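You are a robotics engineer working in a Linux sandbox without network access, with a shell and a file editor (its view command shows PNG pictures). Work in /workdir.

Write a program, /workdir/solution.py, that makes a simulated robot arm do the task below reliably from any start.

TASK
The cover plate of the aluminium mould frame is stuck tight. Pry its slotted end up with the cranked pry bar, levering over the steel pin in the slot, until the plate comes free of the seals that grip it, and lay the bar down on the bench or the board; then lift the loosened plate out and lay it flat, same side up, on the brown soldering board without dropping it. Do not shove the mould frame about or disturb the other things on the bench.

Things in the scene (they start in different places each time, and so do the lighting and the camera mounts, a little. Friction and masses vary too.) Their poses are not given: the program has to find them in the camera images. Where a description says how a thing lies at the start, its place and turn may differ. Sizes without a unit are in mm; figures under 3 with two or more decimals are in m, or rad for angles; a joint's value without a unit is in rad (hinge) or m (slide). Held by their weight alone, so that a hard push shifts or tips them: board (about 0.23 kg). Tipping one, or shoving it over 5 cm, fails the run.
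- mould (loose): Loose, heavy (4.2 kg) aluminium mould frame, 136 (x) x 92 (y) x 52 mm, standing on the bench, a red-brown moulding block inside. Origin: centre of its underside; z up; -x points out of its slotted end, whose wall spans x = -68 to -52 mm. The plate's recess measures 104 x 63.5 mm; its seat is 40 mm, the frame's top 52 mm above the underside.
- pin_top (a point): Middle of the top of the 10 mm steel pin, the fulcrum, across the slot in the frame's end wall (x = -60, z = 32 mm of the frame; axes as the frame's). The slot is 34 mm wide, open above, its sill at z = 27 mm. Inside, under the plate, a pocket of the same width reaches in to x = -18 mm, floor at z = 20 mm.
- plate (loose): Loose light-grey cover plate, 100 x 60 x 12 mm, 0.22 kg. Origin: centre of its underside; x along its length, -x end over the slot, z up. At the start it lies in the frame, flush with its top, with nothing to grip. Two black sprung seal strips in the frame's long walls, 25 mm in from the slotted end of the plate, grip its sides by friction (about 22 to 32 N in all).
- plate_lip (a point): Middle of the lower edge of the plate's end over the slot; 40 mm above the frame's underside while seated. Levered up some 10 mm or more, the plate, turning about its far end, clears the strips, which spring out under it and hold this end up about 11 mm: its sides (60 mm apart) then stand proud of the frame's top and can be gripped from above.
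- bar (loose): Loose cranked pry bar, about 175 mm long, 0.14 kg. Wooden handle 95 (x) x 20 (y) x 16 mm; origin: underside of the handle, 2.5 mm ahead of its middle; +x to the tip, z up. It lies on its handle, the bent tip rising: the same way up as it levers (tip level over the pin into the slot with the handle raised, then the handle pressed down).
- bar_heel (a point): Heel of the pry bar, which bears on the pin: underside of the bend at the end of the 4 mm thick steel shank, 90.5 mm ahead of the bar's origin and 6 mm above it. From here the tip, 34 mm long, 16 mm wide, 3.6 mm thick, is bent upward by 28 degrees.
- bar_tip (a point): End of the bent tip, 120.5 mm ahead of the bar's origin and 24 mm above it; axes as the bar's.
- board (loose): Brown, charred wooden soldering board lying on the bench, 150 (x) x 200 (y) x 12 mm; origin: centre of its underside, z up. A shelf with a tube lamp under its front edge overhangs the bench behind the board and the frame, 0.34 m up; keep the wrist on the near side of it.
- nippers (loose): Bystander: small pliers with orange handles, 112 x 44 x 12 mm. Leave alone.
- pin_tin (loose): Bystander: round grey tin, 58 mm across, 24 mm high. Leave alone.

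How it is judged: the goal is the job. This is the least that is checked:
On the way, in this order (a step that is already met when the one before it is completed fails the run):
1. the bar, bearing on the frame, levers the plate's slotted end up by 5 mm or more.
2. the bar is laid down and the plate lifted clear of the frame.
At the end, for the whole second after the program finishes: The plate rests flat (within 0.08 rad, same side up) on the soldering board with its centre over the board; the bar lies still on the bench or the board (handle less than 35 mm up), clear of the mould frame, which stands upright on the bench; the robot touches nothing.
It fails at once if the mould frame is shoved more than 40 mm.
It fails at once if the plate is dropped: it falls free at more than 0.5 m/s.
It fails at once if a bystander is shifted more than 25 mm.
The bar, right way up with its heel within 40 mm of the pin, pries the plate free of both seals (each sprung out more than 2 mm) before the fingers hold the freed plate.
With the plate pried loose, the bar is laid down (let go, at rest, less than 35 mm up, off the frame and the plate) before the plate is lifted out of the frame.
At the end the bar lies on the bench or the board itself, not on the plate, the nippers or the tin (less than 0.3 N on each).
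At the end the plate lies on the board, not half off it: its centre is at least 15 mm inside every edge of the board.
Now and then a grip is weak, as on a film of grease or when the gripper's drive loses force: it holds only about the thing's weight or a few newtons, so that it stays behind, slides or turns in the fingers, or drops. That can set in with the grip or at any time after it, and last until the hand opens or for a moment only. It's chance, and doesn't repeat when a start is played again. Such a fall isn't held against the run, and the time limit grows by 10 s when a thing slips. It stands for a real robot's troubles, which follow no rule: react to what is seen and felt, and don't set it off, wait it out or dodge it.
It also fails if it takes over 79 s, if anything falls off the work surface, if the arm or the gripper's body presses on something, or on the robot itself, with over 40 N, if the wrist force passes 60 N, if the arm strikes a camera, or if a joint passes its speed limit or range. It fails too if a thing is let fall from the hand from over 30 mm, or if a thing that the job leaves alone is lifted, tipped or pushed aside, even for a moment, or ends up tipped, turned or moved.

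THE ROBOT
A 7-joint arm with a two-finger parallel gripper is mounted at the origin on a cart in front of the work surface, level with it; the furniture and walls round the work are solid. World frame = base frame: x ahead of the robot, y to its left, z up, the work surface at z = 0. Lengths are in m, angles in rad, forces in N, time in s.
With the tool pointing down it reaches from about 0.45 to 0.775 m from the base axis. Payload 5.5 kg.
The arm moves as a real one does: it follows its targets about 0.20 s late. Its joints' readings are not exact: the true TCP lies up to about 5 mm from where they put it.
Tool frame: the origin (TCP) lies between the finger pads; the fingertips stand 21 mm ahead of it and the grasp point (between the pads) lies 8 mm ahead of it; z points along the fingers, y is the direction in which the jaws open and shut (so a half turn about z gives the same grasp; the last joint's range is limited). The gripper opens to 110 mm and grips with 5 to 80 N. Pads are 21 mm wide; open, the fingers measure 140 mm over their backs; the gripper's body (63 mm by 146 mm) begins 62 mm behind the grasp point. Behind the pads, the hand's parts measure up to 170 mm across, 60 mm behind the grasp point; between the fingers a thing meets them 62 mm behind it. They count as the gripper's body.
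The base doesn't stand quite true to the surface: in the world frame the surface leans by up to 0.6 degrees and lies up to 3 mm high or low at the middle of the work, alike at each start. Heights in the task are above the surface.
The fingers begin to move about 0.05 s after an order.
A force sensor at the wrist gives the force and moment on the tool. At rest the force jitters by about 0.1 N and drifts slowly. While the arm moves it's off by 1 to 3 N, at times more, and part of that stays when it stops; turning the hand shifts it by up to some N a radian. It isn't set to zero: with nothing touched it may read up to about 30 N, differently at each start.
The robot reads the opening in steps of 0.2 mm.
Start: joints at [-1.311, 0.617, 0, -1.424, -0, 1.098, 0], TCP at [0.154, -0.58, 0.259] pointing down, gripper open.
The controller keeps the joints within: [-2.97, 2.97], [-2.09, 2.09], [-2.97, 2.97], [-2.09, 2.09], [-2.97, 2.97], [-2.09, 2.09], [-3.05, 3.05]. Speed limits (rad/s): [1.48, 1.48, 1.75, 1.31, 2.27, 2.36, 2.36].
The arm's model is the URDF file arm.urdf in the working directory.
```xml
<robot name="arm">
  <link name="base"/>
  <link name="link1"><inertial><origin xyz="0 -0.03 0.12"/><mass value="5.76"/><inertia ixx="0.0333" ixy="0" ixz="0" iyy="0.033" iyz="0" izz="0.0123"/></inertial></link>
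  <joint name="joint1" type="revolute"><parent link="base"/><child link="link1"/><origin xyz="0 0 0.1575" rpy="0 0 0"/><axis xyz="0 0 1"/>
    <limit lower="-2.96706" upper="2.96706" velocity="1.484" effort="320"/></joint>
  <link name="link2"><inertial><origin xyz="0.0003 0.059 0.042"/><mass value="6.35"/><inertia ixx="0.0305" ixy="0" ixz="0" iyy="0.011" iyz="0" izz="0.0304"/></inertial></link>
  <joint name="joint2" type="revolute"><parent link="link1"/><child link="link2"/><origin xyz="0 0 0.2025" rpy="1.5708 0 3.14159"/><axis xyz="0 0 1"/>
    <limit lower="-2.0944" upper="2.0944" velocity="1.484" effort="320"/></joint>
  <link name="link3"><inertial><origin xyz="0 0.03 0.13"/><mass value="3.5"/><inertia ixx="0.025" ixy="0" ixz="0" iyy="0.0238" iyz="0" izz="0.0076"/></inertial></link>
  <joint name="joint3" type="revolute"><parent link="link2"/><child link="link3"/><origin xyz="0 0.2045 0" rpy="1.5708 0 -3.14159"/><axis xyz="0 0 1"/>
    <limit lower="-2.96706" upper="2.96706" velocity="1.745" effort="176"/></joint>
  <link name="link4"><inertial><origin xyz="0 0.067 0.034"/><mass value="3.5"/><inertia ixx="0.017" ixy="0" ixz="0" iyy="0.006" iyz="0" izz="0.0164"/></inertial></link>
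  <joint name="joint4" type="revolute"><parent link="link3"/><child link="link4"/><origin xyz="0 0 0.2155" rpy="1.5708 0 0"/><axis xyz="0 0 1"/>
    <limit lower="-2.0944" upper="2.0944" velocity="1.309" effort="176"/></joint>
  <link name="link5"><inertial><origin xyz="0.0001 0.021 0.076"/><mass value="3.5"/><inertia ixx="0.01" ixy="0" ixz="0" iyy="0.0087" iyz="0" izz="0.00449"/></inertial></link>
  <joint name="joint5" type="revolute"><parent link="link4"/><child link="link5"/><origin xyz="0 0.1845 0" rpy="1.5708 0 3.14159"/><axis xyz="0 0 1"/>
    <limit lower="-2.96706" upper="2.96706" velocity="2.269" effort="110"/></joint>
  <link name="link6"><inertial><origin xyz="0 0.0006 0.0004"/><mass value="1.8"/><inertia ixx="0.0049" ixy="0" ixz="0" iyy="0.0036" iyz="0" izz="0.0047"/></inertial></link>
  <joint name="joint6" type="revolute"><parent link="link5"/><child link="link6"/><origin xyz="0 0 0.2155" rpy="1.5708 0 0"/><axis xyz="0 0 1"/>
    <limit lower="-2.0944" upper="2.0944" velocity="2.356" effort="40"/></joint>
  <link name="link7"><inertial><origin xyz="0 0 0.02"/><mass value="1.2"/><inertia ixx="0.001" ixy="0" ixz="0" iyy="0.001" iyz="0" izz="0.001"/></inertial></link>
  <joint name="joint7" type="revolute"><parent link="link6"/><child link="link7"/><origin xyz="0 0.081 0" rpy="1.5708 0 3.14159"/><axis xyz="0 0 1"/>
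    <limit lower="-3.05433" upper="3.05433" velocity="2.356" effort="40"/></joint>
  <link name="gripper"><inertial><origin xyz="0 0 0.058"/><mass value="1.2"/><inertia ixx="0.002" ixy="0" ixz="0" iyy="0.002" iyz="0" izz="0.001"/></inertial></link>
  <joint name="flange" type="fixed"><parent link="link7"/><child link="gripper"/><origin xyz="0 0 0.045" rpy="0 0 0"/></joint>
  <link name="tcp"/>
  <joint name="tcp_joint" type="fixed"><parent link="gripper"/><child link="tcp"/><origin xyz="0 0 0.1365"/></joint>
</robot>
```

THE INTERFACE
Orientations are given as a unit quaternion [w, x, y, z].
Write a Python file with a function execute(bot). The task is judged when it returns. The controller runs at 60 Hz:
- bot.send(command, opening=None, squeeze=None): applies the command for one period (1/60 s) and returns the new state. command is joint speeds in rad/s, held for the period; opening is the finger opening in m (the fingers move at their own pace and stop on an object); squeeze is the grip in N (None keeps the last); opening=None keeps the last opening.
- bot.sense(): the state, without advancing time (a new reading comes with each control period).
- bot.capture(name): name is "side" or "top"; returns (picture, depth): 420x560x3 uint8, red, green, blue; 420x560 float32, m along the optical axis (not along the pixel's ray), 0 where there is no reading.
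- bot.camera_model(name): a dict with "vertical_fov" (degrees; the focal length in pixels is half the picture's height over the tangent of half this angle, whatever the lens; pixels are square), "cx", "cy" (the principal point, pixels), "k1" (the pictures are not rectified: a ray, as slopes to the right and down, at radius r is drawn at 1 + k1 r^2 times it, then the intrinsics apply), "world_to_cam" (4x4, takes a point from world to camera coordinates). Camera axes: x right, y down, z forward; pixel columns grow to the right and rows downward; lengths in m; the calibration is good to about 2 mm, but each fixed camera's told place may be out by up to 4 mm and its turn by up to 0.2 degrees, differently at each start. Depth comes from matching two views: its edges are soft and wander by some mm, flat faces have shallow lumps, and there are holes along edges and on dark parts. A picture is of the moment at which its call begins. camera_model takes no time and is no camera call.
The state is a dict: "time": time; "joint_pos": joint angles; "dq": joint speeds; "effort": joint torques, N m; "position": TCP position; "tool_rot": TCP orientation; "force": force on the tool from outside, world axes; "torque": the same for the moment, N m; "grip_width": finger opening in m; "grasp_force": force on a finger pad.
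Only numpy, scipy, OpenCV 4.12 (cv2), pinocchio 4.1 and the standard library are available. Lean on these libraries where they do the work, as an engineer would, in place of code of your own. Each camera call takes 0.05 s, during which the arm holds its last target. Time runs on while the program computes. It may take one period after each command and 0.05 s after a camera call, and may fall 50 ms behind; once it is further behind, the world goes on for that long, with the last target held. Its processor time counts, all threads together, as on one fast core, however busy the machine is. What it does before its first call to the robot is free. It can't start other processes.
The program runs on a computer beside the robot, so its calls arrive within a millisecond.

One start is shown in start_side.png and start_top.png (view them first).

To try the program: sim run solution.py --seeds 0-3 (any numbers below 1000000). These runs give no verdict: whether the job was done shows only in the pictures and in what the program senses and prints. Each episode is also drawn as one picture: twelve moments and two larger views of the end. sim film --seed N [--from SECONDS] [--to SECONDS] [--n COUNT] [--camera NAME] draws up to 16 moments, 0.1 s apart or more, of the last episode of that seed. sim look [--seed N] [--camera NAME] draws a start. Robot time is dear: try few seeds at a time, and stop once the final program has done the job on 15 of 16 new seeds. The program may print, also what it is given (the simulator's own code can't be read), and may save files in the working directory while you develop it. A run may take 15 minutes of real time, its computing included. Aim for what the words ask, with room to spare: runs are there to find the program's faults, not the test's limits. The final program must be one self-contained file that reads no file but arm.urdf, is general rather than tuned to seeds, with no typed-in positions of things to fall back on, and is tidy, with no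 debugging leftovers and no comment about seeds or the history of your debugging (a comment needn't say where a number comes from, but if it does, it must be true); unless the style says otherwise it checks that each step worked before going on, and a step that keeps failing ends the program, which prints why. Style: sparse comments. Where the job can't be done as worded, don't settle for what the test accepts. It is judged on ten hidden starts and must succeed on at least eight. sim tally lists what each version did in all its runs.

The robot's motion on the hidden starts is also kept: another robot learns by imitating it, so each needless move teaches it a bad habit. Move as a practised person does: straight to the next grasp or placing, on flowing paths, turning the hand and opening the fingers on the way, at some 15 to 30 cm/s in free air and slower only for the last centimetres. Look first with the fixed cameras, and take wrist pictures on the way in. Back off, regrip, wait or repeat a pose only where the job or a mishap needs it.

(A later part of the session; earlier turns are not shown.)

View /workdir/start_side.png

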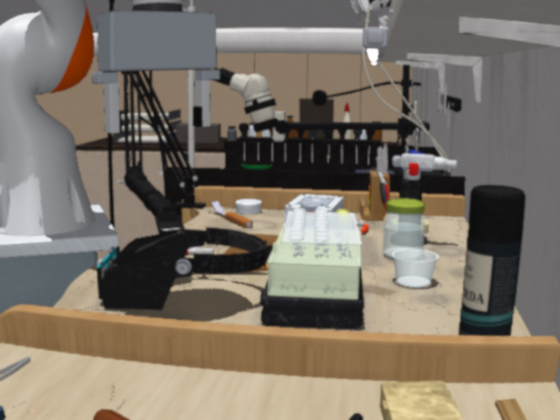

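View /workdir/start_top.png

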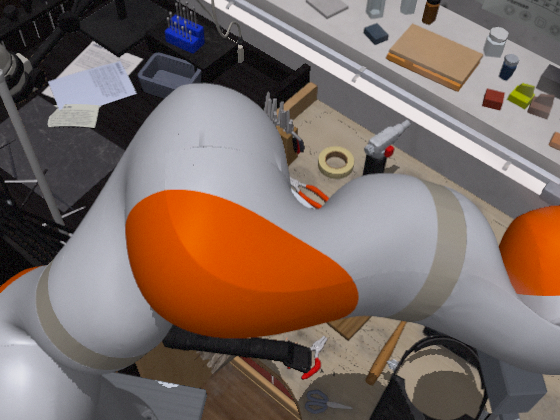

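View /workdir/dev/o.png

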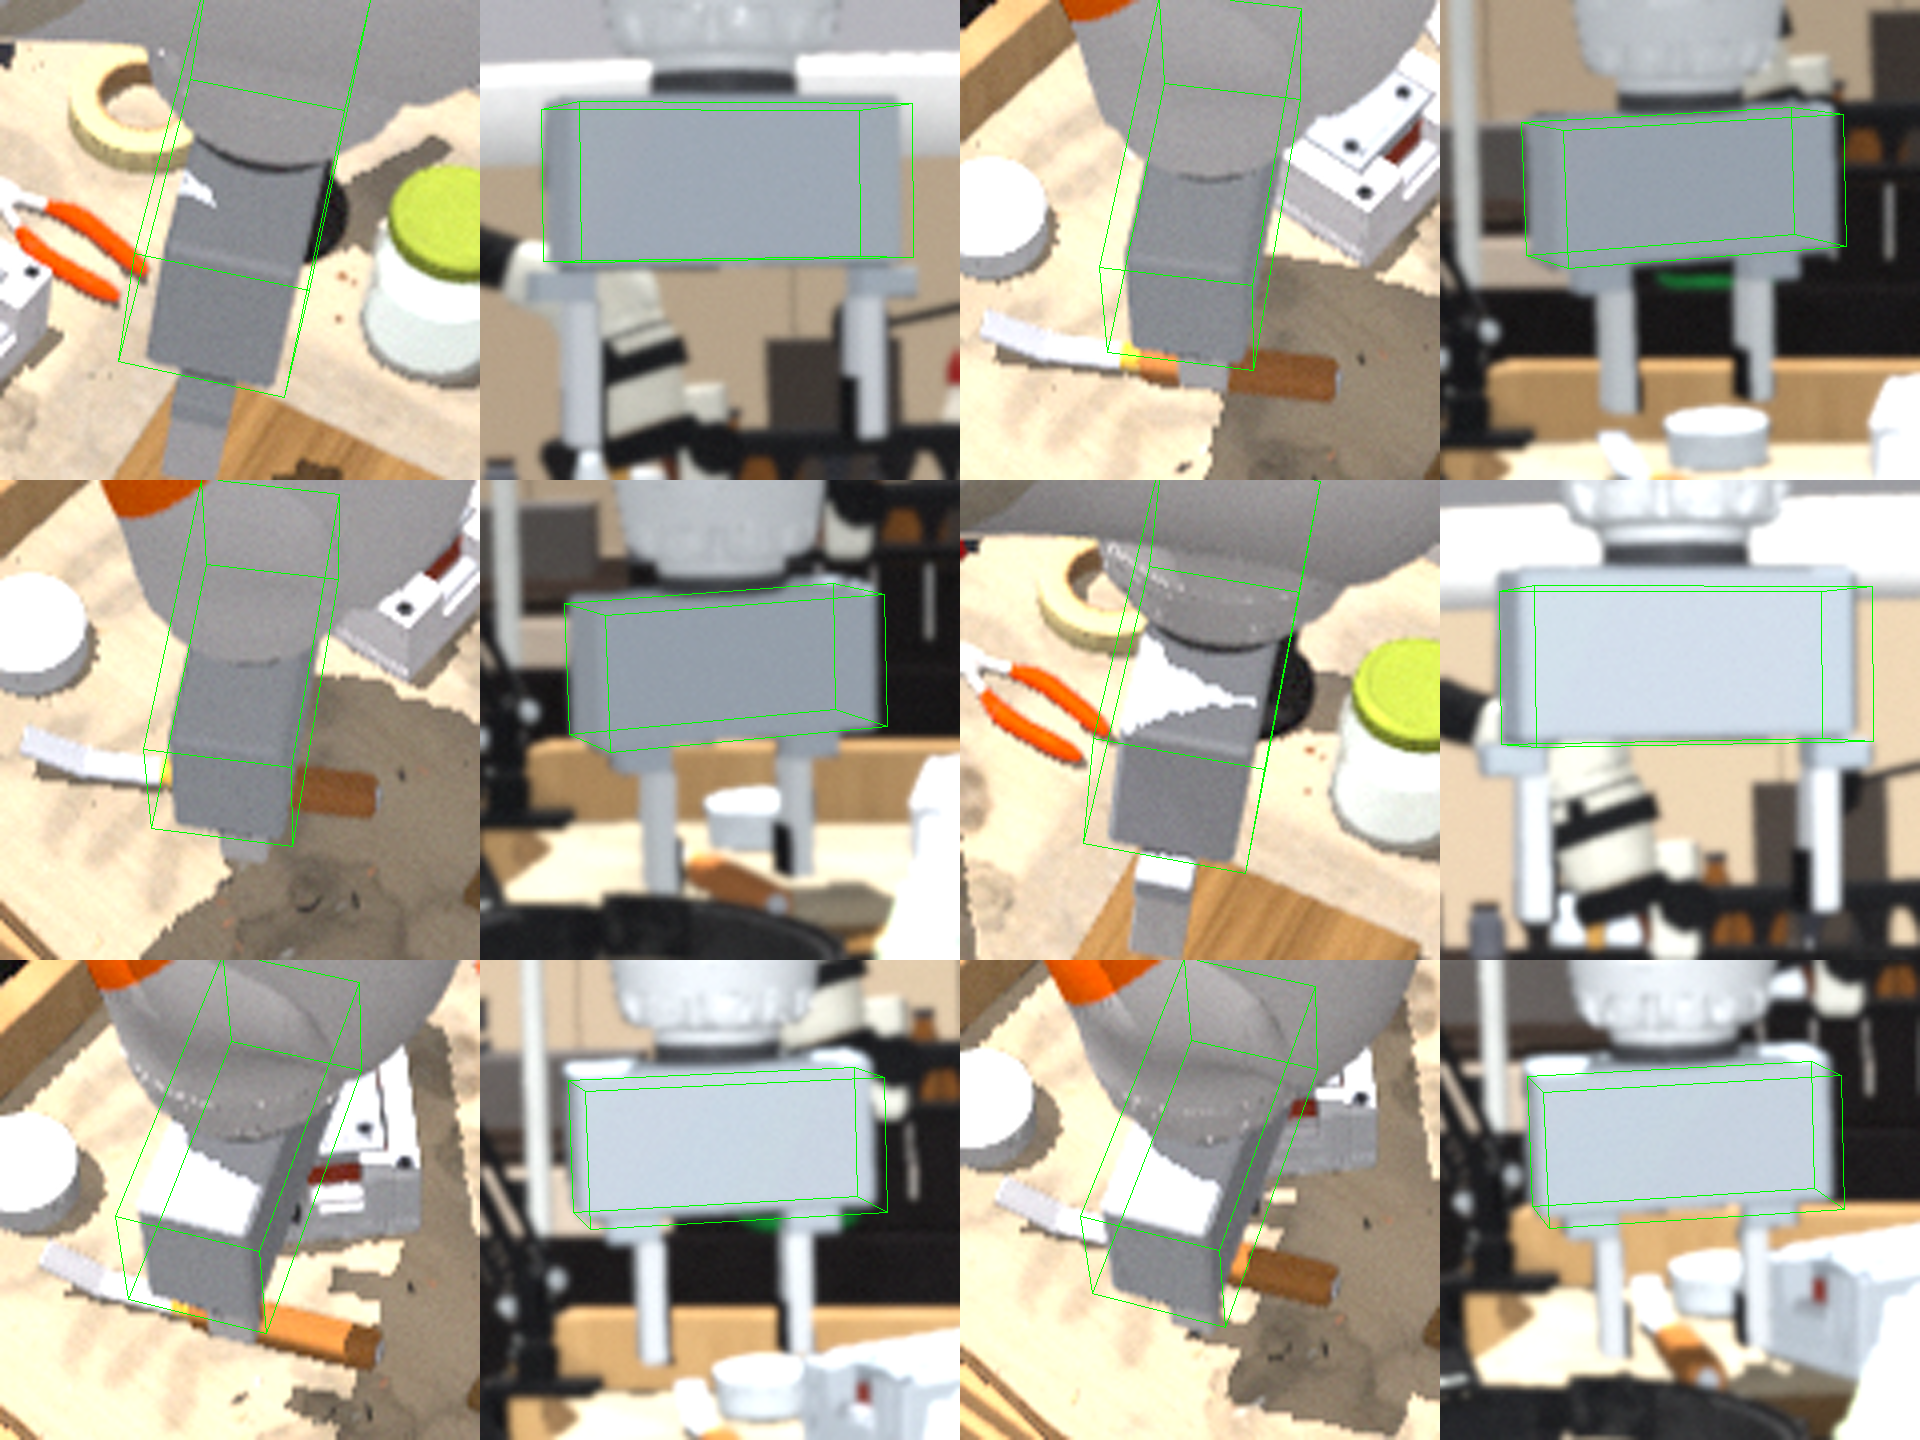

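```bash
cd /workdir/dev; rm -f o.png; cat > a6.py <<'E'
from core import *
import pickle,time
np.set_printoptions(precision=2,suppress=True,linewidth=200)
def box(x,y,z): return np.array(list(itertools.product(x,y,z)),float)
def outline(cam,pose,corners,pitch=0.003):
    px=cam.project(apply(pose,corners))
    ring=cv2.convexHull(px.astype(np.float32),returnPoints=False)[:,0]
    P=[];N=[]
    for a,b in zip(ring,np.roll(ring,-1)):
        n=int(np.linalg.norm(corners[b]-corners[a])/pitch)
        p=np.linspace(corners[a],corners[b],n+1)[1:-1];d=unit(px[b]-px[a])
        P.append(p);N.append(np.tile([d[1],-d[0]],(len(p),1)))
    return np.vstack(P),np.vstack(N)
def edges(v,px,N,contrast,reach):
    steps=np.arange(-reach,reach+.1,.5)
    line=px[:,None]+N[:,None]*steps[:,None]
    jump=sample(contrast,line-1.5*N[:,None])-sample(contrast,line+1.5*N[:,None])
    at=line[np.arange(len(px)),jump.argmax(1)]
    fine=np.linspace(-2,2,9)
    for _ in range(2):
        prof=np.stack([sample(v.rgb[...,c],at[:,None]+N[:,None]*fine[:,None]) for c in range(3)],-1)
        w=(np.diff(prof,axis=1)**2).sum(-1)+1e-6
        at=at+N*(w@(fine[1:]-.25)/w.sum(1))[:,None]
    return at,jump.max(1)>0.6
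def hand(v,T,hx,hy,zt,free=False):
    B=box((-hx,hx),(-hy,hy),(-.054,zt));cam=v.camera
    grey=np.clip(-cv2.GaussianBlur(v.redness+v.yellowness,(0,0),0.8)/0.28,0,1)
    P,N=outline(cam,T,B);side=np.sign(T.actInv(cam.origin)[1]);k=P[:,1]*side>0.035;P,N=P[k],N[k]
    F=np.vstack([box(np.linspace(-.015,.015,9),side*np.linspace(.04,.062,7),[zt]),box(np.linspace(-.015,.015,9),[side*hy],np.linspace(-.11,-.075,7))])
    e=np.zeros(4)
    for reach in (8,3):
        at,ok=edges(v,cam.project(apply(T,P)+e[:3]),N,grey,reach)
        Q=apply(T,F)+e[:3];ray=unit(Q.mean(0)-cam.origin);px=cam.project(Q)
        S=np.stack([sample(v.points[...,c],px) for c in range(3)],-1);d=(S-apply(T,F))@ray;dep=np.median(d)
        f=lambda e:np.append(((cam.project(apply(T,P+np.sign(P)*[e[3]*free,0,0])+e[:3])-at)*N).sum(1)[ok],(e[:3]@ray-dep)*500)
        r=least_squares(f,e,loss='soft_l1',f_scale=.3,x_scale=.001,max_nfev=15);e=r.x
    print(e*1e3,ok.sum(),len(ok),np.median(abs(r.fun)).round(2),'depth',np.array([np.median(d[:63]),np.median(d[63:])])*1e3,'perp',(e[:3]-ray*(e[:3]@ray))*1e3)
    return e,at,ok
if __name__=='__main__':
  ims=[]
  for f in('t0','t1'):
    pics,log=pickle.load(open(f+'.pkl','rb'))
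    for s,p in pics:
        m,c,d=p['top'];v=View(Camera(m),c,d)
        T=pin.SE3(pin.Quaternion(*s['tool_rot']).matrix(),s['position'])
        print('bench z',-v.bench.actInv(np.array([.41,-.18,0]))[2]*1e3)
        t=time.process_time();e,at,ok=hand(v,T,.026,.073,-.123,True);print(time.process_time()-t)
        c0=(at.mean(0)-40).astype(int);im=cv2.resize(c[c0[1]:c0[1]+80,c0[0]:c0[0]+80,::-1],None,fx=5,fy=5,interpolation=cv2.INTER_CUBIC)
        for a,o in zip(at,ok):cv2.circle(im,tuple(((a-c0+.5)*5).astype(int)),1,(0,255,0) if o else (0,0,255),-1)
        ims.append(im)
  cv2.imwrite('o.png',np.vstack([np.hstack(ims[:3]),np.hstack(ims[3:])]))
E
OMP_NUM_THREADS=1 python3 a6.py
```

View /workdir/dev/o.png

```text
bench z 6.426349013921038
[-1.93 -2.55  5.6  -1.73] 68 84 0.11 depth [-4.6  -6.88] perp [ 1.48 -2.76  1.31]
0.013849366000000085
bench z 6.2391084381650685
[-0.5  -3.42  6.3  -1.89] 55 62 0.1 depth [-6.97 -4.23] perp [ 2.72 -2.7   1.39]
0.010381522000000087
bench z 6.235323801500437
[ 0.67 -3.17  4.77 -1.76] 55 62 0.13 depth [-4.24 -3.45] perp [ 2.79 -2.7   1.37]
0.009958151999999942
bench z 7.890761834118062
[-2.54 -2.01  7.76 -1.93] 55 62 0.14 depth [-8.23 -7.1 ] perp [ 2.18 -2.16  1.77]
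0.013001074999999918
bench z 8.037071293864361
[-0.9  -2.91  8.   -2.1 ] 51 62 0.22 depth [-6.91 -9.94] perp [ 3.15 -1.82  1.71]
0.011497694000000003
bench z 7.860483225019847
[ 0.18 -2.64  7.03 -1.92] 46 62 0.2 depth [-6.5  -4.92] perp [ 3.39 -1.77  1.78]
0.009961341999999984
```

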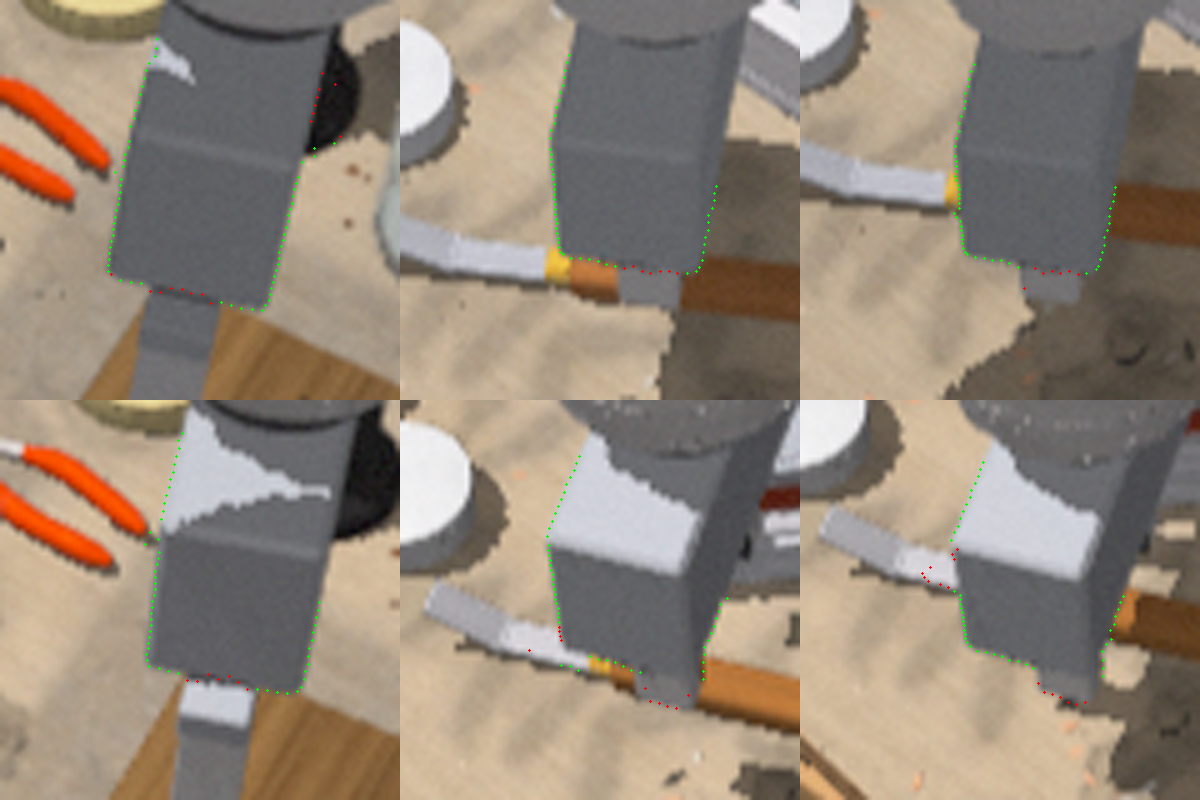

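```bash
cd /workdir; cat > solution.py <<'E'
"""Pry the mould's cover plate loose, lay the bar down and move the plate to the soldering board.

All poses are in the top camera's idea of the world. The arm is registered to it by finding
the gripper's body in the pictures.
"""
import itertools

import cv2
import numpy as np
import pinocchio as pin
from scipy.interpolate import BSpline, CubicSpline
from scipy.ndimage import map_coordinates
from scipy.optimize import least_squares
from scipy.spatial.distance import cdist

cv2.setNumThreads(1)


class Trouble(Exception):
    """A step did not work."""


def grid(*axes):
    return np.array(list(itertools.product(*axes)), float)


def shift(x=0.0, y=0.0, z=0.0):
    return pin.SE3(np.eye(3), np.array([x, y, z], float))


def turn(axis, angle):
    return pin.SE3(pin.utils.rotate(axis, float(angle)), np.zeros(3))


def apply(pose, points):
    return np.asarray(points) @ pose.rotation.T + pose.translation


def unit(v):
    return v / np.linalg.norm(v)


def pose_from(origin, x, z):
    y = unit(np.cross(z, x))
    return pin.SE3(np.column_stack([np.cross(y, unit(z)), y, unit(z)]), np.array(origin, float))


def heading(pose):
    return np.arctan2(pose.rotation[1, 0], pose.rotation[0, 0])


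def at_height(pose, z):
    return shift(z=z - pose.translation[2]) * pose


DT = 1 / 60
DEG = np.pi / 180
UP = np.array([0.0, 0.0, 1.0])
DOWN = turn("x", np.pi)
TRIES = 4

FINGERTIP = 0.021
HAND_BODY = grid((-0.024, 0.024), (-0.072, 0.072), (-0.123, -0.055))
LOOKOUT = shift(0.39, -0.36, 0.23) * turn("z", 85 * DEG) * DOWN  # here the arm leaves the top camera's view free

FRAME_HALF = np.array([0.068, 0.046])
FRAME_TOP = 0.052
FRAME_SCREWS = grid((-0.060, 0.060), (-0.0385, 0.0385), [0])
PIN_AXIS = shift(-0.060, 0, 0.027)
PIN_RADIUS = 0.005

PLATE_THICK = 0.012
PLATE_SCREWS = grid((-0.038, 0.038), (-0.021, 0.021), [0])
PLATE_PROPPED = shift(0.05, 0, 0.04) * turn("y", np.arcsin(0.11)) * shift(-0.05)

BOARD_HALF = np.array([0.075, 0.1])
BOARD_TOP = 0.012

CRANK = 28 * DEG
HEEL = shift(0.0905, 0, 0.006)
BLADE = HEEL * turn("y", -CRANK)
HANDLE = grid((-0.05, 0.045), (-0.01, 0.01), (0, 0.016))
SHANK = grid((0.055, 0.09), (-0.008, 0.008), (0.006, 0.01))
TIP = apply(BLADE, grid((0, 0.035), (-0.008, 0.008), (0, 0.0036)))
BAR_POINTS = np.vstack([grid(np.linspace(-0.05, 0.045, 5), (-0.01, 0.01), [0]), SHANK[::2], TIP[2::2]])
BAR_GRIP_X = 0.012
BAR_OPENING = 0.046


class Camera:
    def __init__(self, model):
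        self.focal = 210 / np.tan(np.radians(model["vertical_fov"]) / 2)
        self.centre = np.array([model["cx"], model["cy"]])
        self.k1 = model["k1"]
        self.from_world = pin.SE3(np.array(model["world_to_cam"]))
        self.origin = self.from_world.actInv(np.zeros(3))
        self.pixel_rays = self.rays(np.dstack(np.meshgrid(np.arange(560), np.arange(420)))).astype(np.float32)

    def rays(self, pixels):
        drawn = (pixels - self.centre) / self.focal
        drawn2 = r2 = (drawn**2).sum(-1, keepdims=True)
        for _ in range(5):
            r2 = drawn2 / (1 + self.k1 * r2) ** 2
        return np.concatenate([drawn / (1 + self.k1 * r2), np.ones_like(r2)], -1) @ self.from_world.rotation

    def project(self, points):
        local = apply(self.from_world, points)
        slope = local[..., :2] / local[..., 2:]
        return slope * (1 + self.k1 * (slope**2).sum(-1, keepdims=True)) * self.focal + self.centre

    def on_plane(self, pixels, plane):
        """Where the pixels' rays meet z = 0 of a pose, in that pose's coordinates."""
        rays, origin = self.rays(pixels) @ plane.rotation, plane.actInv(self.origin)
        return origin - rays * origin[2] / rays[..., 2:]

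    def outline(self, pose, corners):
        """Points on a convex body's silhouette and their outward normals in the picture."""
        pixels = self.project(apply(pose, corners))
        ring = cv2.convexHull(pixels.astype(np.float32), returnPoints=False)[:, 0]
        points, normals = [], []
        for a, b in zip(ring, np.roll(ring, -1)):
            side = np.linspace(corners[a], corners[b], int(np.linalg.norm(corners[b] - corners[a]) / 0.0025) + 1)[1:-1]
            du, dv = unit(pixels[b] - pixels[a])
            points.append(side)
            normals.append(np.tile([dv, -du], (len(side), 1)))
        return np.vstack(points), np.vstack(normals)


def sample(image, pixels):
    if image.ndim == 3:
        return np.stack([sample(image[..., c], pixels) for c in range(3)], -1)
    return map_coordinates(image, [pixels[..., 1], pixels[..., 0]], order=1, mode="nearest", output=float)


def blobs(mask, least):
    mask = cv2.morphologyEx(mask.astype(np.uint8), cv2.MORPH_OPEN, np.ones((3, 3)))
    _, labels, stats, _ = cv2.connectedComponentsWithStats(mask, connectivity=4)
    for i in np.flatnonzero(stats[1:, 4] >= least) + 1:
        x, y, w, h = stats[i, :4]
        yield np.argwhere(labels[y:y + h, x:x + w] == i)[:, ::-1] + [x, y]


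def fit_plane(points, gates):
    centre, normal = np.median(points, 0), UP
    for gate in gates:
        near = points[abs((points - centre) @ normal) < gate]
        centre = near.mean(0)
        normal = np.linalg.eigh(np.cov(near.T))[1][:, 0]
    return pose_from(centre, [1, 0, 0], normal * np.sign(normal[2]))


class View:
    """One picture. Colours are log ratios relative to the bench, which shadows hardly change."""

    def __init__(self, camera, picture, depth, bench=None):
        self.camera = camera
        self.picture = picture
        seen = cv2.blur((depth > 0).astype(np.float32), (3, 3))
        self.depth = cv2.blur(depth, (3, 3)) / np.maximum(seen, 1e-3)
        x, y, z = (camera.pixel_rays[..., i] * self.depth + float(camera.origin[i]) for i in range(3))
        self.in_reach = abs(cv2.magnitude(x, y) - 0.55) < 0.25
        if bench is None:
            low = np.flatnonzero(self.in_reach & (abs(z) < 0.02))[::5]
            bench = fit_plane(np.array([x.flat[low], y.flat[low], z.flat[low]], float).T, (0.006, 0.004, 0.003, 0.003))
        self.bench = bench
        a, b, c, d = bench.inverse().homogeneous[2].tolist()
        self.height = a * x + b * y + c * z + d
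        level = np.flatnonzero(self.in_reach & (abs(self.height) < 0.003))[::9]
        red, green, blue = cv2.split(cv2.LUT(picture, np.log(np.arange(4, 260, dtype=np.float32))))
        self.redness, self.yellowness = (cv2.GaussianBlur(ratio - np.median(ratio.flat[level]), (0, 0), 0.7)
                                         for ratio in (red - green, green - blue))
        self.grey = np.clip((self.redness + self.yellowness) / -0.22, 0, 1)
        self.orange = np.clip((self.redness - 0.2) / 0.08, 0, 1)

    def points(self, pixels):
        return self.camera.origin + self.camera.rays(pixels) * sample(self.depth, pixels)[..., None]

    def edges(self, points, normals, inside, reach):
        """Sub-pixel borders of the `inside` map along the normals, and which of them are clear."""
        line = self.camera.project(points)[:, None] + normals[:, None] * np.arange(-reach, reach + 0.1, 0.5)[:, None]
        jump = sample(inside, line - 1.5 * normals[:, None]) - sample(inside, line + 1.5 * normals[:, None])
        found = line[np.arange(len(line)), jump.argmax(1)]
        steps = np.linspace(-2, 2, 9)
        for _ in range(2):
            profile = sample(self.picture, found[:, None] + normals[:, None] * steps[:, None])
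            weight = (np.diff(profile, axis=1) ** 2).sum(-1) + 1e-6
            found = found + normals * (weight @ (steps[1:] - 0.25) / weight.sum(1))[:, None]
        return found, jump.max(1) > 0.6

    def hand(self, tool):
        """How far the gripper's body is seen from where `tool` puts it: across the line of sight, along it, and that line."""
        camera = self.camera
        side = np.sign(tool.actInv(camera.origin)[1])
        across = np.linspace(-0.015, 0.015, 7)
        _, end, top = abs(HAND_BODY).max(0)
        faces = apply(tool, np.vstack([grid(across, side * np.linspace(0.04, 0.062, 6), [-top]),
                                       grid(across, [side * end], np.linspace(-0.11, -0.075, 6))]))
        sight = unit(faces.mean(0) - camera.origin)
        points, normals = camera.outline(tool, HAND_BODY)
        exposed = points[:, 1] * side > 0.035
        points, normals = apply(tool, points[exposed]), normals[exposed]
        error = np.zeros(3)
        for reach in (8, 3):
            found, clear = self.edges(points + error, normals, self.grey, reach)
            if np.linalg.eigvalsh(normals[clear].T @ normals[clear])[0] < 3:
                return None
            error = least_squares(
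                lambda e: np.append(((camera.project(points + e) - found) * normals).sum(1)[clear], 500 * e @ sight),
                error, loss="soft_l1", f_scale=0.3, x_scale=0.01, max_nfev=12).x
        along = np.median((self.points(camera.project(faces + error)) - faces) @ sight)
        return (error, along, sight) if abs(along) < 0.02 else None

    def screws(self):
        green = cv2.GaussianBlur(self.picture[..., 1] + np.float32(4), (0, 0), 0.6)
        dark = 1 - green / cv2.morphologyEx(green, cv2.MORPH_CLOSE, cv2.getStructuringElement(cv2.MORPH_ELLIPSE, (7, 7)))
        score = cv2.blur(dark, (3, 3))
        peaks = (score == cv2.dilate(score, np.ones((5, 5)))) & (score > 0.3) & self.in_reach
        peaks &= (abs(self.height - 0.06) < 0.056) & (cv2.blur(self.grey, (5, 5)) > 0.5)
        pixels = np.argwhere(peaks)[:, ::-1].astype(float)
        disc = grid(*[np.arange(-2.5, 3, 0.5)] * 2)
        disc = disc[np.hypot(*disc.T) <= 2.5]
        for _ in range(4):
            weight = sample(dark, pixels[:, None] + disc) ** 2
            pixels += weight @ disc / weight.sum(1, keepdims=True)
        return pixels

    def frame(self):
        pixels = self.screws()
        pixels = pixels[sample(self.height, pixels) > 0.02]
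        spots = self.camera.on_plane(pixels, self.bench * shift(z=FRAME_TOP)) @ [1, 1j, 0]
        pattern = np.vstack([FRAME_SCREWS, PLATE_SCREWS]) @ [1, 1j, 0]
        model = found = []
        for diagonal in (pattern[3] - pattern[0], pattern[2] - pattern[1]):
            for i, j in np.argwhere(abs(abs(spots[:, None] - spots) - abs(diagonal)) < 0.004):
                guess = (spots[i] + spots[j]) / 2 + pattern * unit((spots[j] - spots[i]) / diagonal)
                gaps = abs(guess[:, None] - spots)
                hit = gaps.min(1) < 0.0025
                if hit.sum() > len(model):
                    model, found = pattern[hit], spots[gaps.argmin(1)][hit]
        if len(model) < 4:
            raise Trouble("the mould frame is not in sight")
        spin = unit(np.vdot(model - model.mean(), found))
        centre = found.mean() - spin * model.mean()
        pose = self.bench * shift(centre.real, centre.imag) * turn("z", np.angle(spin))

        def slotted(candidate):
            slot = self.camera.project(apply(candidate, grid((-0.061, -0.058, -0.055), np.linspace(-0.012, 0.012, 7), [FRAME_TOP])))
            return sample(self.redness, slot).mean() - 20 * np.median(sample(self.height, slot))

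        return max(pose, pose * turn("z", np.pi), key=slotted)

    def plate(self):
        pixels = self.screws()
        spots = self.points(pixels)
        diagonals = np.argwhere(abs(cdist(spots, spots) - 2 * np.linalg.norm(PLATE_SCREWS[0])) < 0.015)
        fits = []
        for (a, d), (b, c) in itertools.permutations(diagonals, 2):
            if a > d or np.linalg.norm(pixels[a] + pixels[d] - pixels[b] - pixels[c]) > 4:
                continue
            length, width = spots[c] - spots[a], spots[b] - spots[a]
            if abs(np.linalg.norm(width) - 0.042) > 0.01 or np.cross(length, width)[2] <= 0:
                continue
            corners = pixels[[a, b, c, d]]
            inner = self.points(pixels[a] + grid(*[np.linspace(0.1, 0.9, 9)] * 2) @ (corners[1:3] - pixels[a]))
            guess = pose_from(inner.mean(0), length, np.cross(length, width))

            def misfit(step):
                top = guess * pin.exp6(step)
                return np.append((self.camera.project(apply(top, PLATE_SCREWS)) - corners) / 0.2,
                                 apply(top.inverse(), inner)[:, 2] / 0.006)

            fit = least_squares(misfit, np.zeros(6), loss="soft_l1", max_nfev=30)
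            fits.append((fit.cost, guess * pin.exp6(fit.x) * shift(z=-PLATE_THICK)))
        cost, pose = min(fits, key=lambda fit: fit[0], default=(np.inf, None))
        if cost > 25:
            raise Trouble("the plate's top is not in sight")
        return pose

    def board(self):
        brown = (abs(cv2.blur(self.redness, (3, 3)) - 0.18) < 0.08) & (abs(self.height - BOARD_TOP) < 0.012)
        brown = cv2.morphologyEx((brown & self.in_reach).astype(np.uint8), cv2.MORPH_OPEN, np.ones((7, 7)))
        for pixels in blobs(brown, 2500):
            rim = self.camera.on_plane(cv2.convexHull(pixels.astype(np.int32))[:, 0], self.bench * shift(z=BOARD_TOP))
            centre, size, angle = cv2.minAreaRect(rim[:, :2].astype(np.float32))
            if np.allclose(sorted(size), 2 * BOARD_HALF, atol=0.03):
                return self.bench * shift(*centre) * turn("z", (angle + 90 * (size[0] > size[1])) * DEG)
        raise Trouble("the soldering board is not in sight")

    def bar(self):
        """The bar's pose, and whether it lies flat on the bench."""
        camera = self.camera
        wood = (abs(self.redness - 0.38) < 0.13) & self.in_reach & (abs(self.height - 0.06) < 0.063)
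        for pixels in blobs(wood, 200):
            heights = sample(self.height, pixels)
            flat = np.median(heights) < 0.0165
            spots = camera.on_plane(pixels, self.bench * shift(z=0.008))
            if not flat:
                spots = self.points(pixels)
                spots = apply(self.bench.inverse(), spots + 0.005 * unit(spots.mean(0) - camera.origin))
            spread, axes = np.linalg.eigh(np.cov(spots.T))
            if not np.allclose(np.sqrt(12 * spread[1:]), (0.024, 0.092), atol=(0.009, 0.018)):
                continue
            for axis in (axes[:, 2], -axes[:, 2]):
                pose = self.bench * pose_from(spots.mean(0), axis, UP - axis * axis[2]) * shift(0.0025, 0, -0.008)
                ferrule = camera.project(apply(pose, grid(np.linspace(0.042, 0.056, 8), [0], [0.01])))
                if sample(self.yellowness, ferrule).max() > np.median(sample(self.yellowness, pixels)) + 0.13:
                    return (self.refine_bar(pose) if flat else pose), flat
        raise Trouble("the bar is not in sight")

    def refine_bar(self, pose):
        parts = []
        for corners, inside, rear, front in ((HANDLE, self.orange, -0.045, 0.04), (SHANK, self.grey, 0.058, 0.088),
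                                             (TIP, self.grey, 0.094, 1)):
            points, normals = self.camera.outline(pose, corners)
            found, clear = self.edges(apply(pose, points), normals, inside, 3)
            parts.append(np.hstack([points, normals, found])[clear & (points[:, 0] > rear) & (points[:, 0] < front)])
        points, normals, found = np.hsplit(np.vstack(parts), (3, 5))

        def moved(step):
            return pose * shift(*step[:2]) * turn("z", step[2])

        def misfit(step):
            return np.append(((self.camera.project(apply(moved(step), points)) - found) * normals).sum(1), 300 * step[0])

        return moved(least_squares(misfit, np.zeros(3), loss="soft_l1", x_scale=0.01, max_nfev=10).x)

    def room(self, bar):
        """For each pixel, roughly the distance to the nearest thing other than bare bench or the bar."""
        bare = (abs(self.height) < 0.008) & (abs(self.redness) < 0.07) & (abs(self.yellowness) < 0.11)
        bare = cv2.medianBlur(bare.astype(np.uint8), 5)
        hull = cv2.convexHull(self.camera.project(apply(bar, np.vstack([HANDLE, TIP]))).astype(np.int32))
        cv2.fillConvexPoly(bare, hull, 1)
        cv2.polylines(bare, [hull], True, 1, 7)
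        scale = np.linalg.norm(self.bench.translation - self.camera.origin) / self.camera.focal
        return cv2.distanceTransform(bare, cv2.DIST_L2, 3) * float(scale)


class Arm:
    def __init__(self, bot):
        self.model = pin.buildModelFromUrdf("arm.urdf")
        self.data = self.model.createData()
        self.tcp = self.model.getFrameId("tcp")
        self.bot = bot
        self.state = bot.sense()
        self.q = np.array(self.state["joint_pos"])
        self.dq = np.zeros(7)
        self.offset = np.zeros(3)
        self.opening = self.squeeze = None
        self.forces = [self.state["force"]]

    def fk(self, q):
        pin.framesForwardKinematics(self.model, self.data, q)
        return shift(*self.offset) * self.data.oMf[self.tcp]

    def ik(self, pose, q):
        """Newton steps from q, with the third joint left where it is."""
        q, free = q.copy(), [0, 1, 3, 4, 5, 6]
        for _ in range(30):
            error = pin.log6(self.fk(q).actInv(pose)).vector
            if abs(error).max() < 1e-5:
                if (abs(q) < self.model.upperPositionLimit - 0.012).all():
                    return q
                break
            step = np.linalg.solve(pin.computeFrameJacobian(self.model, self.data, q, self.tcp)[:, free], error)
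            q[free] += step / max(1, abs(step).max() / 0.4)
        raise Trouble("a pose is out of reach")

    @property
    def target(self):
        return self.fk(self.q)

    @property
    def pose(self):
        return self.fk(np.array(self.state["joint_pos"]))

    def force(self, periods=2):
        return np.mean(self.forces[-periods:], 0)

    def step(self, q):
        self.dq = (q - self.q) / DT
        self.dq /= max(1, (abs(self.dq) / (0.8 * self.model.velocityLimit)).max())
        self.q = self.q + self.dq * DT
        self.state = self.bot.send(self.dq, opening=self.opening, squeeze=self.squeeze)
        self.forces.append(self.state["force"])

    def coast(self, periods):
        for _ in range(periods):
            self.step(self.q + self.dq * DT)

    def plan(self, poses, speed=0.28, end=0.0, spin=1.3):
        """Joint targets along a smooth curve that rounds off all poses but the last, reached at speed `end`."""
        start = self.target
        knots = np.array([np.append(p.translation, pin.log3(start.rotation.T @ p.rotation)) for p in [start, *poses]])
        degree = min(2, len(poses))
        curve = BSpline(np.pad(np.linspace(0, 1, len(knots) - degree + 1), degree, "edge"), knots, degree)
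        along = np.linspace(0, 1, 8 * len(poses))
        joints = [self.q]
        for point in curve(along[1:]):
            joints.append(self.ik(pin.SE3(start.rotation @ pin.exp3(point[3:]), point[:3]), joints[-1]))
        path = CubicSpline(along, joints)

        along = np.linspace(0, 1, 400)
        length, angle = np.linalg.norm(np.diff(curve(along), axis=0).reshape(-1, 2, 3), axis=2).T
        travel = np.diff(path(along), axis=0)
        limit = np.minimum(speed, max(end, 0.025) + 4 * (length.sum() - length.cumsum()))
        quickest = np.max([length / limit, angle / spin, (abs(travel) / (0.65 * self.model.velocityLimit)).max(1)], 0) + 1e-6
        elapsed = quickest.cumsum() - quickest / 2
        first = max(0, self.dq @ travel[0]) * quickest[0] / (travel[0] @ travel[0] + 1e-18)
        pace = np.minimum(1, np.sqrt(first**2 + elapsed / 0.16))
        if not end:
            pace = np.minimum(pace, np.sqrt((quickest.sum() - elapsed) / 0.08))
        times = np.append(0, np.cumsum(quickest / pace))
        return path(np.interp(np.linspace(0, times[-1], int(times[-1] / DT) + 2)[1:], times, along))

    def follow(self, joints, until=lambda: False, settle=True):
        """Run through joint targets; halt and return True as soon as `until` holds."""
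        for i, q in enumerate([*joints, *[joints[-1]] * (30 if settle else 0)]):
            if i >= len(joints) and abs(self.q - self.state["joint_pos"]).max() < 0.001:
                break
            self.step(q)
            if until():
                self.halt()
                return True
        return False

    def move(self, poses, until=lambda: False, **limits):
        return self.follow(self.plan(poses, **limits), until, settle="end" not in limits)

    def halt(self):
        """The arm is stiff and lags its target, so the target is drawn back to where the arm is."""
        here = np.array(self.state["joint_pos"])
        for _ in range(5):
            self.step(here)

    def touch_down(self, depth, speed, force):
        """Sink until something pushes back."""
        def pushed():
            return self.force(1)[2] - np.median(self.forces[-15:], 0)[2] > force

        return self.move([shift(z=-depth) * self.target], pushed, speed=speed, end=speed)

    def fingers(self, opening, squeeze=None):
        self.opening, self.squeeze = opening, squeeze
        widths = []
        while len(widths) < 10 or (np.ptp(widths[-5:]) > 0.0005 and len(widths) < 60):
            self.step(self.q)
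            widths.append(self.state["grip_width"])

    def holds(self, width):
        return abs(self.state["grip_width"] - width) < 0.005


class Job:
    def __init__(self, bot):
        self.bot = bot
        self.arm = Arm(bot)
        self.camera = Camera(bot.camera_model("top"))
        self.bench = None
        self.ranges = []

    def look(self):
        """Take a picture and register the arm to it."""
        arm = self.arm
        arm.state = self.bot.sense()
        tool = arm.pose
        view = View(self.camera, *self.bot.capture("top"), self.bench)
        self.bench = view.bench
        arm.coast(2)
        seen = view.hand(tool)
        if seen:
            across, along, sight = seen
            self.ranges.append(arm.offset @ sight + along)
            arm.offset = arm.offset + across + sight * (np.mean(self.ranges) - arm.offset @ sight)
        arm.coast(2)
        return view

    def find_shelf(self):
        view = View(self.camera, *self.bot.capture("top"), shift())
        pixels = max(blobs(abs(view.height - 0.37) < 0.04, 1), key=len)
        self.shelf = view.points(pixels[::11])

    def survey(self, route):
        arm = self.arm
        arm.move(route, end=0.16)
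        arm.coast(8)
        view = self.look()
        self.frame, self.board = view.frame(), view.board()
        arm.coast(2)
        return view

    def in_slot(self, dip, short, gap):
        """The bar with its tip dipping by `dip`, its heel `short` of the pin and `gap` above it."""
        return self.frame * PIN_AXIS * turn("y", dip) * shift(-short, 0, PIN_RADIUS + gap) * BLADE.inverse()

    def choose_grip(self, bar):
        """The hand's pose on the handle, leaning so as to spare the joints and keep the wrist off the shelf."""
        arm, options = self.arm, []
        stages = [bar, self.in_slot(7 * DEG, 0.05, 0.002), self.in_slot(7 * DEG, 0.015, 0.002), self.in_slot(-33 * DEG, 0, 0)]
        for lean in np.arange(-20, 16, 5) * DEG:
            grip = shift(BAR_GRIP_X, 0, 0.004 + 0.0105 * abs(np.sin(lean))) * turn("y", lean) * shift(z=FINGERTIP) * DOWN
            q, cost = arm.q, 0.2 * abs(lean)
            arm.coast(1)
            try:
                for stage in stages:
                    q = arm.ik(stage * grip, q)
                    shelf_gap = np.linalg.norm(self.shelf - arm.data.oMi[6].translation, axis=1).min()
                    cost += (np.maximum([(abs(q[3]) - 2) / 0.1, (0.3 - q[5]) / 0.2, (0.14 - shelf_gap) / 0.04], 0) ** 2).sum()
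            except Trouble:
                continue
            options.append((cost, grip))
        if not options:
            raise Trouble("no grip on the bar reaches the slot")
        return min(options, key=lambda option: option[0])[1]

    def over_frame(self, points, margin):
        local = apply(self.frame.inverse(), points)
        return (abs(local[..., :2]) < FRAME_HALF + margin).all(-1) & (local[..., 2] < FRAME_TOP + margin)

    def carry_height(self, start, goal):
        """The lowest height of the hand at which the bar passes the frame on its way."""
        for z in np.arange(0.07, 0.16, 0.01):
            a, b = at_height(start, max(z, start.translation[2])), at_height(goal, max(z, goal.translation[2]))
            between = (pin.SE3.Interpolate(a, b, s) * self.grip.inverse() for s in np.linspace(0.1, 0.9, 9))
            if not any(self.over_frame(apply(bar, BAR_POINTS), 0.012).any() for bar in between):
                break
        return z

    def take_bar(self, bar):
        arm = self.arm
        grasp = bar * self.choose_grip(bar)
        arm.opening = BAR_OPENING
        rest = arm.force(20)
        if arm.move([arm.fk(arm.q + 0.25 * arm.dq), shift(z=0.09) * grasp, grasp], lambda: arm.force(1)[2] - rest[2] > 8):
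            raise Trouble("the fingers met something on the way to the bar")
        arm.fingers(0.0, 70)
        self.look()
        if not arm.holds(0.02):
            raise Trouble("the fingers missed the bar")
        self.grip = bar.actInv(arm.pose)
        self.grip.translation[1] = 0  # the jaws centre the handle

    def insert_bar(self):
        arm = self.arm
        before, mouth, under, seated = (self.in_slot(dip * DEG, short, gap) * self.grip for dip, short, gap in (
            (7, 0.058, 0.0025), (7, 0.042, 0.0025), (7, 0.012, 0.0025), (1, -0.0015, 0.002)))
        z = self.carry_height(arm.target, before)
        route = [at_height(arm.target, z + 0.01), at_height(before, max(z, before.translation[2] + 0.01)), before, mouth]
        if arm.move(route, lambda: not arm.holds(0.02), end=0.02):
            raise Trouble("the bar slipped out of the fingers")
        rest = arm.force(12)
        if arm.move([under, seated], lambda: np.linalg.norm(arm.force() - rest) > 7, speed=0.03):
            raise Trouble("the bar's tip did not go under the plate")
        if not arm.touch_down(0.007, 0.006, 1.2):
            raise Trouble("the bar's heel did not meet the pin")

    def lever(self):
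        arm = self.arm
        heel = arm.target * self.grip.inverse() * HEEL
        rest = np.median(arm.forces[-25:], 0)

        def pressed(angle):
            return heel * turn("y", -angle * DEG) * HEEL.inverse() * self.grip

        arm.move([pressed(a) for a in (3, 9, 16, 23, 29, 32)], lambda: np.linalg.norm(arm.force() - rest) > 35, spin=0.28)
        self.out = [self.frame * shift(x, 0, 0.003) * self.frame.inverse() * pressed(17) for x in (0, -0.036)]

    def lay_bar(self, spot):
        arm = self.arm
        goal = shift(z=0.0008) * spot * self.grip
        arm.move(self.out, speed=0.08, spin=0.5, end=0.06)
        start = self.frame * shift(-0.018) * self.frame.inverse() * arm.target
        z = max(self.carry_height(start, goal), start.translation[2])
        rest = arm.force(12)
        arm.move([start, at_height(start, z + 0.005), at_height(goal, z), goal], lambda: arm.force(1)[2] - rest[2] > 7)
        arm.fingers(BAR_OPENING)

    def take_plate(self, plate):
        arm = self.arm
        grasp = self.frame * shift(-0.012, 0, FRAME_TOP + FINGERTIP + 0.003) * DOWN
        z = grasp.translation[2] + 0.04
        rest = arm.force(10)

        def watch():
            if arm.pose.translation[2] > z - 0.035:
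                arm.opening = 0.076
            return arm.force(1)[2] - rest[2] > 8

        arm.move([at_height(arm.target, z), at_height(grasp, z), grasp], watch)
        arm.touch_down(0.007, 0.004, 1.5)
        self.touch = self.frame.actInv(arm.pose).translation[2] - FINGERTIP - FRAME_TOP
        arm.offset = arm.offset - UP * self.touch
        arm.follow([arm.ik(shift(z=0.0008) * arm.target, arm.q)], settle=False)
        arm.fingers(0.0, 30)
        self.grip = plate.actInv(arm.pose)

    def lay_plate(self):
        arm = self.arm
        goal = self.board * turn("z", heading(arm.target) - heading(self.board)) * shift(z=BOARD_TOP + 0.003) * self.grip
        z = arm.target.translation[2] + 0.045
        rest = arm.force(10)
        arm.move([shift(z=0.012) * arm.target], speed=0.05, end=0.05)
        arm.move([at_height(arm.target, z), at_height(goal, z - 0.01), goal], lambda: arm.force(1)[2] - rest[2] > 7)
        arm.touch_down(0.008, 0.005, 1.5)
        arm.fingers(0.08)
        arm.move([shift(z=0.07) * arm.target])

    def run(self):
        self.find_shelf()
        view = self.survey([shift(-0.03, -0.09, 0.03) * LOOKOUT, LOOKOUT])
        bar, flat = view.bar()
        self.take_bar(bar)
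        self.insert_bar()
        self.lever()
        self.lay_bar(bar)
        self.take_plate(self.frame * PLATE_PROPPED)
        self.lay_plate()


def execute(bot):
    Job(bot).run()
E
cat > dev/wrap.txt <<'E'

# ---- development wrapper
import pickle as _pk, os as _os, time as _tm, traceback as _tb
_execute = execute
_HOOK = None
def _s(p):
    if isinstance(p,pin.SE3): return "(%.1f %.1f %.1f|%.1f %.1f %.1f)"%(*(p.translation*1e3),*np.degrees(pin.rpy.matrixToRpy(p.rotation)))
    if isinstance(p,tuple): return " ".join(_s(x) for x in p)
    if isinstance(p,(np.ndarray,float)): return str(np.round(p*1e3,1))
    return str(p)[:20] if not isinstance(p,View) else ''
class _Bot:
    def __init__(s,b): s.b=b;s.log=[];s.pics=[];s.ev=[];s.t=0;s.job=None;s.stage='';s.t0=0
    def send(s,c,opening=None,squeeze=None):
        if _HOOK: opening,squeeze=_HOOK(s,opening,squeeze)
        st=s.b.send(c,opening=opening,squeeze=squeeze);s.log.append((np.array(c),st,s.stage));s.t=st['time'];return st
    def sense(s): return s.b.sense()
    def camera_model(s,n): return s.b.camera_model(n)
    def capture(s,n):
        st=s.b.sense();r=s.b.capture(n);s.pics.append((st,s.b.camera_model(n),*r));return r
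def execute(bot):
    B=_Bot(bot);undo=[]
    def wrap(cls,name):
        if not hasattr(cls,name): return
        f=getattr(cls,name);undo.append((cls,name,f))
        def g(self,*a,**k):
            t=B.t;old=B.stage,B.t0
            if cls is Job: B.job=self;B.stage=name;B.t0=t
            try: r=f(self,*a,**k)
            finally: B.stage,B.t0=old
            x=''
            if name=='touch_down':
                j=B.job;x=_s(j.frame.actInv(self.pose))
                if B.stage=='insert_bar': x='heel '+_s(j.frame.actInv(self.pose*j.grip.inverse()*HEEL))
                if B.stage=='lay_plate': x='plate '+_s(j.board.actInv(self.pose*j.grip.inverse()))
            B.ev.append((t,B.t,name,r.homogeneous if isinstance(r,pin.SE3) else None,B.job.arm.offset.copy()))
            if _VERBOSE or name in('frame','bar','touch_down','plate','choose_grip','hand','slid'): print("%.2f-%.2f %s %s %s"%(t,B.t,name,'' if r is None else _s(r),x))
            return r
        setattr(cls,name,g)
    for n in 'hand frame board bar plate slid'.split(): wrap(View,n)
    for n in 'find_shelf survey choose_grip choose_spot take_bar insert_bar lever withdraw_bar lay_bar take_plate lay_plate stand_back'.split(): wrap(Job,n)
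    wrap(Arm,'touch_down')
    try:
        _execute(B)
        B.capture('top')
    finally:
        for c,n,f in undo:setattr(c,n,f)
        k=0
        while _os.path.exists(f"dev/r{k}.pkl"):k+=1
        _pk.dump((B.log,B.pics,B.ev),open(f"dev/r{k}.pkl","wb"))
        t=np.array([l[1]['time'] for l in B.log]);d=np.diff(t)
        print('log',k,'gaps',[(round(float(a),2),round(float(b),2)) for a,b in zip(t[:-1][d>.02],d[d>.02])])
E
cat > dev/go.sh <<'E'
#!/bin/bash
# go.sh seeds verbose [hookfile]
cd /workdir; (cat solution.py dev/wrap.txt; echo "_VERBOSE=${2:-0}"; [ -n "$3" ] && cat $3) > dev/w.py; sim run dev/w.py --seeds $1
E
chmod +x dev/go.sh; dev/go.sh 0 1
```

```text
seed 0: stopped at 3.18 s: the force at the wrist passed 60 N (3.18 s)
  peaks (forces smoothed over 0.04 s; joint_speed as a share of its limit): {'wrist_N': 69.11, 'joint_speed': 0.62}
  printed:
    0.00-0.00 find_shelf  
    1.63-1.63 hand [-5.1 -2.1  7.8] -5.8 [ 606.8  -48.  -793.4] 
    1.67-1.67 frame (542.0 -204.7 7.3|-0.4 0.2 61.4) 
    1.67-1.67 board (415.5 -391.7 7.8|-0.3 0.2 68.7) 
    0.00-1.70 survey  
    1.70-1.70 bar (401.9 -188.1 -1.3|-0.2 0.3 91.9) True 
    1.70-1.83 choose_grip (17.4 0.0 27.0|180.0 15.0 0.0) 
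    log 0 gaps [(1.55, 0.07)]
seed 0 drawn, picture: /workdir/pics/film_8_0.png
1 run
```

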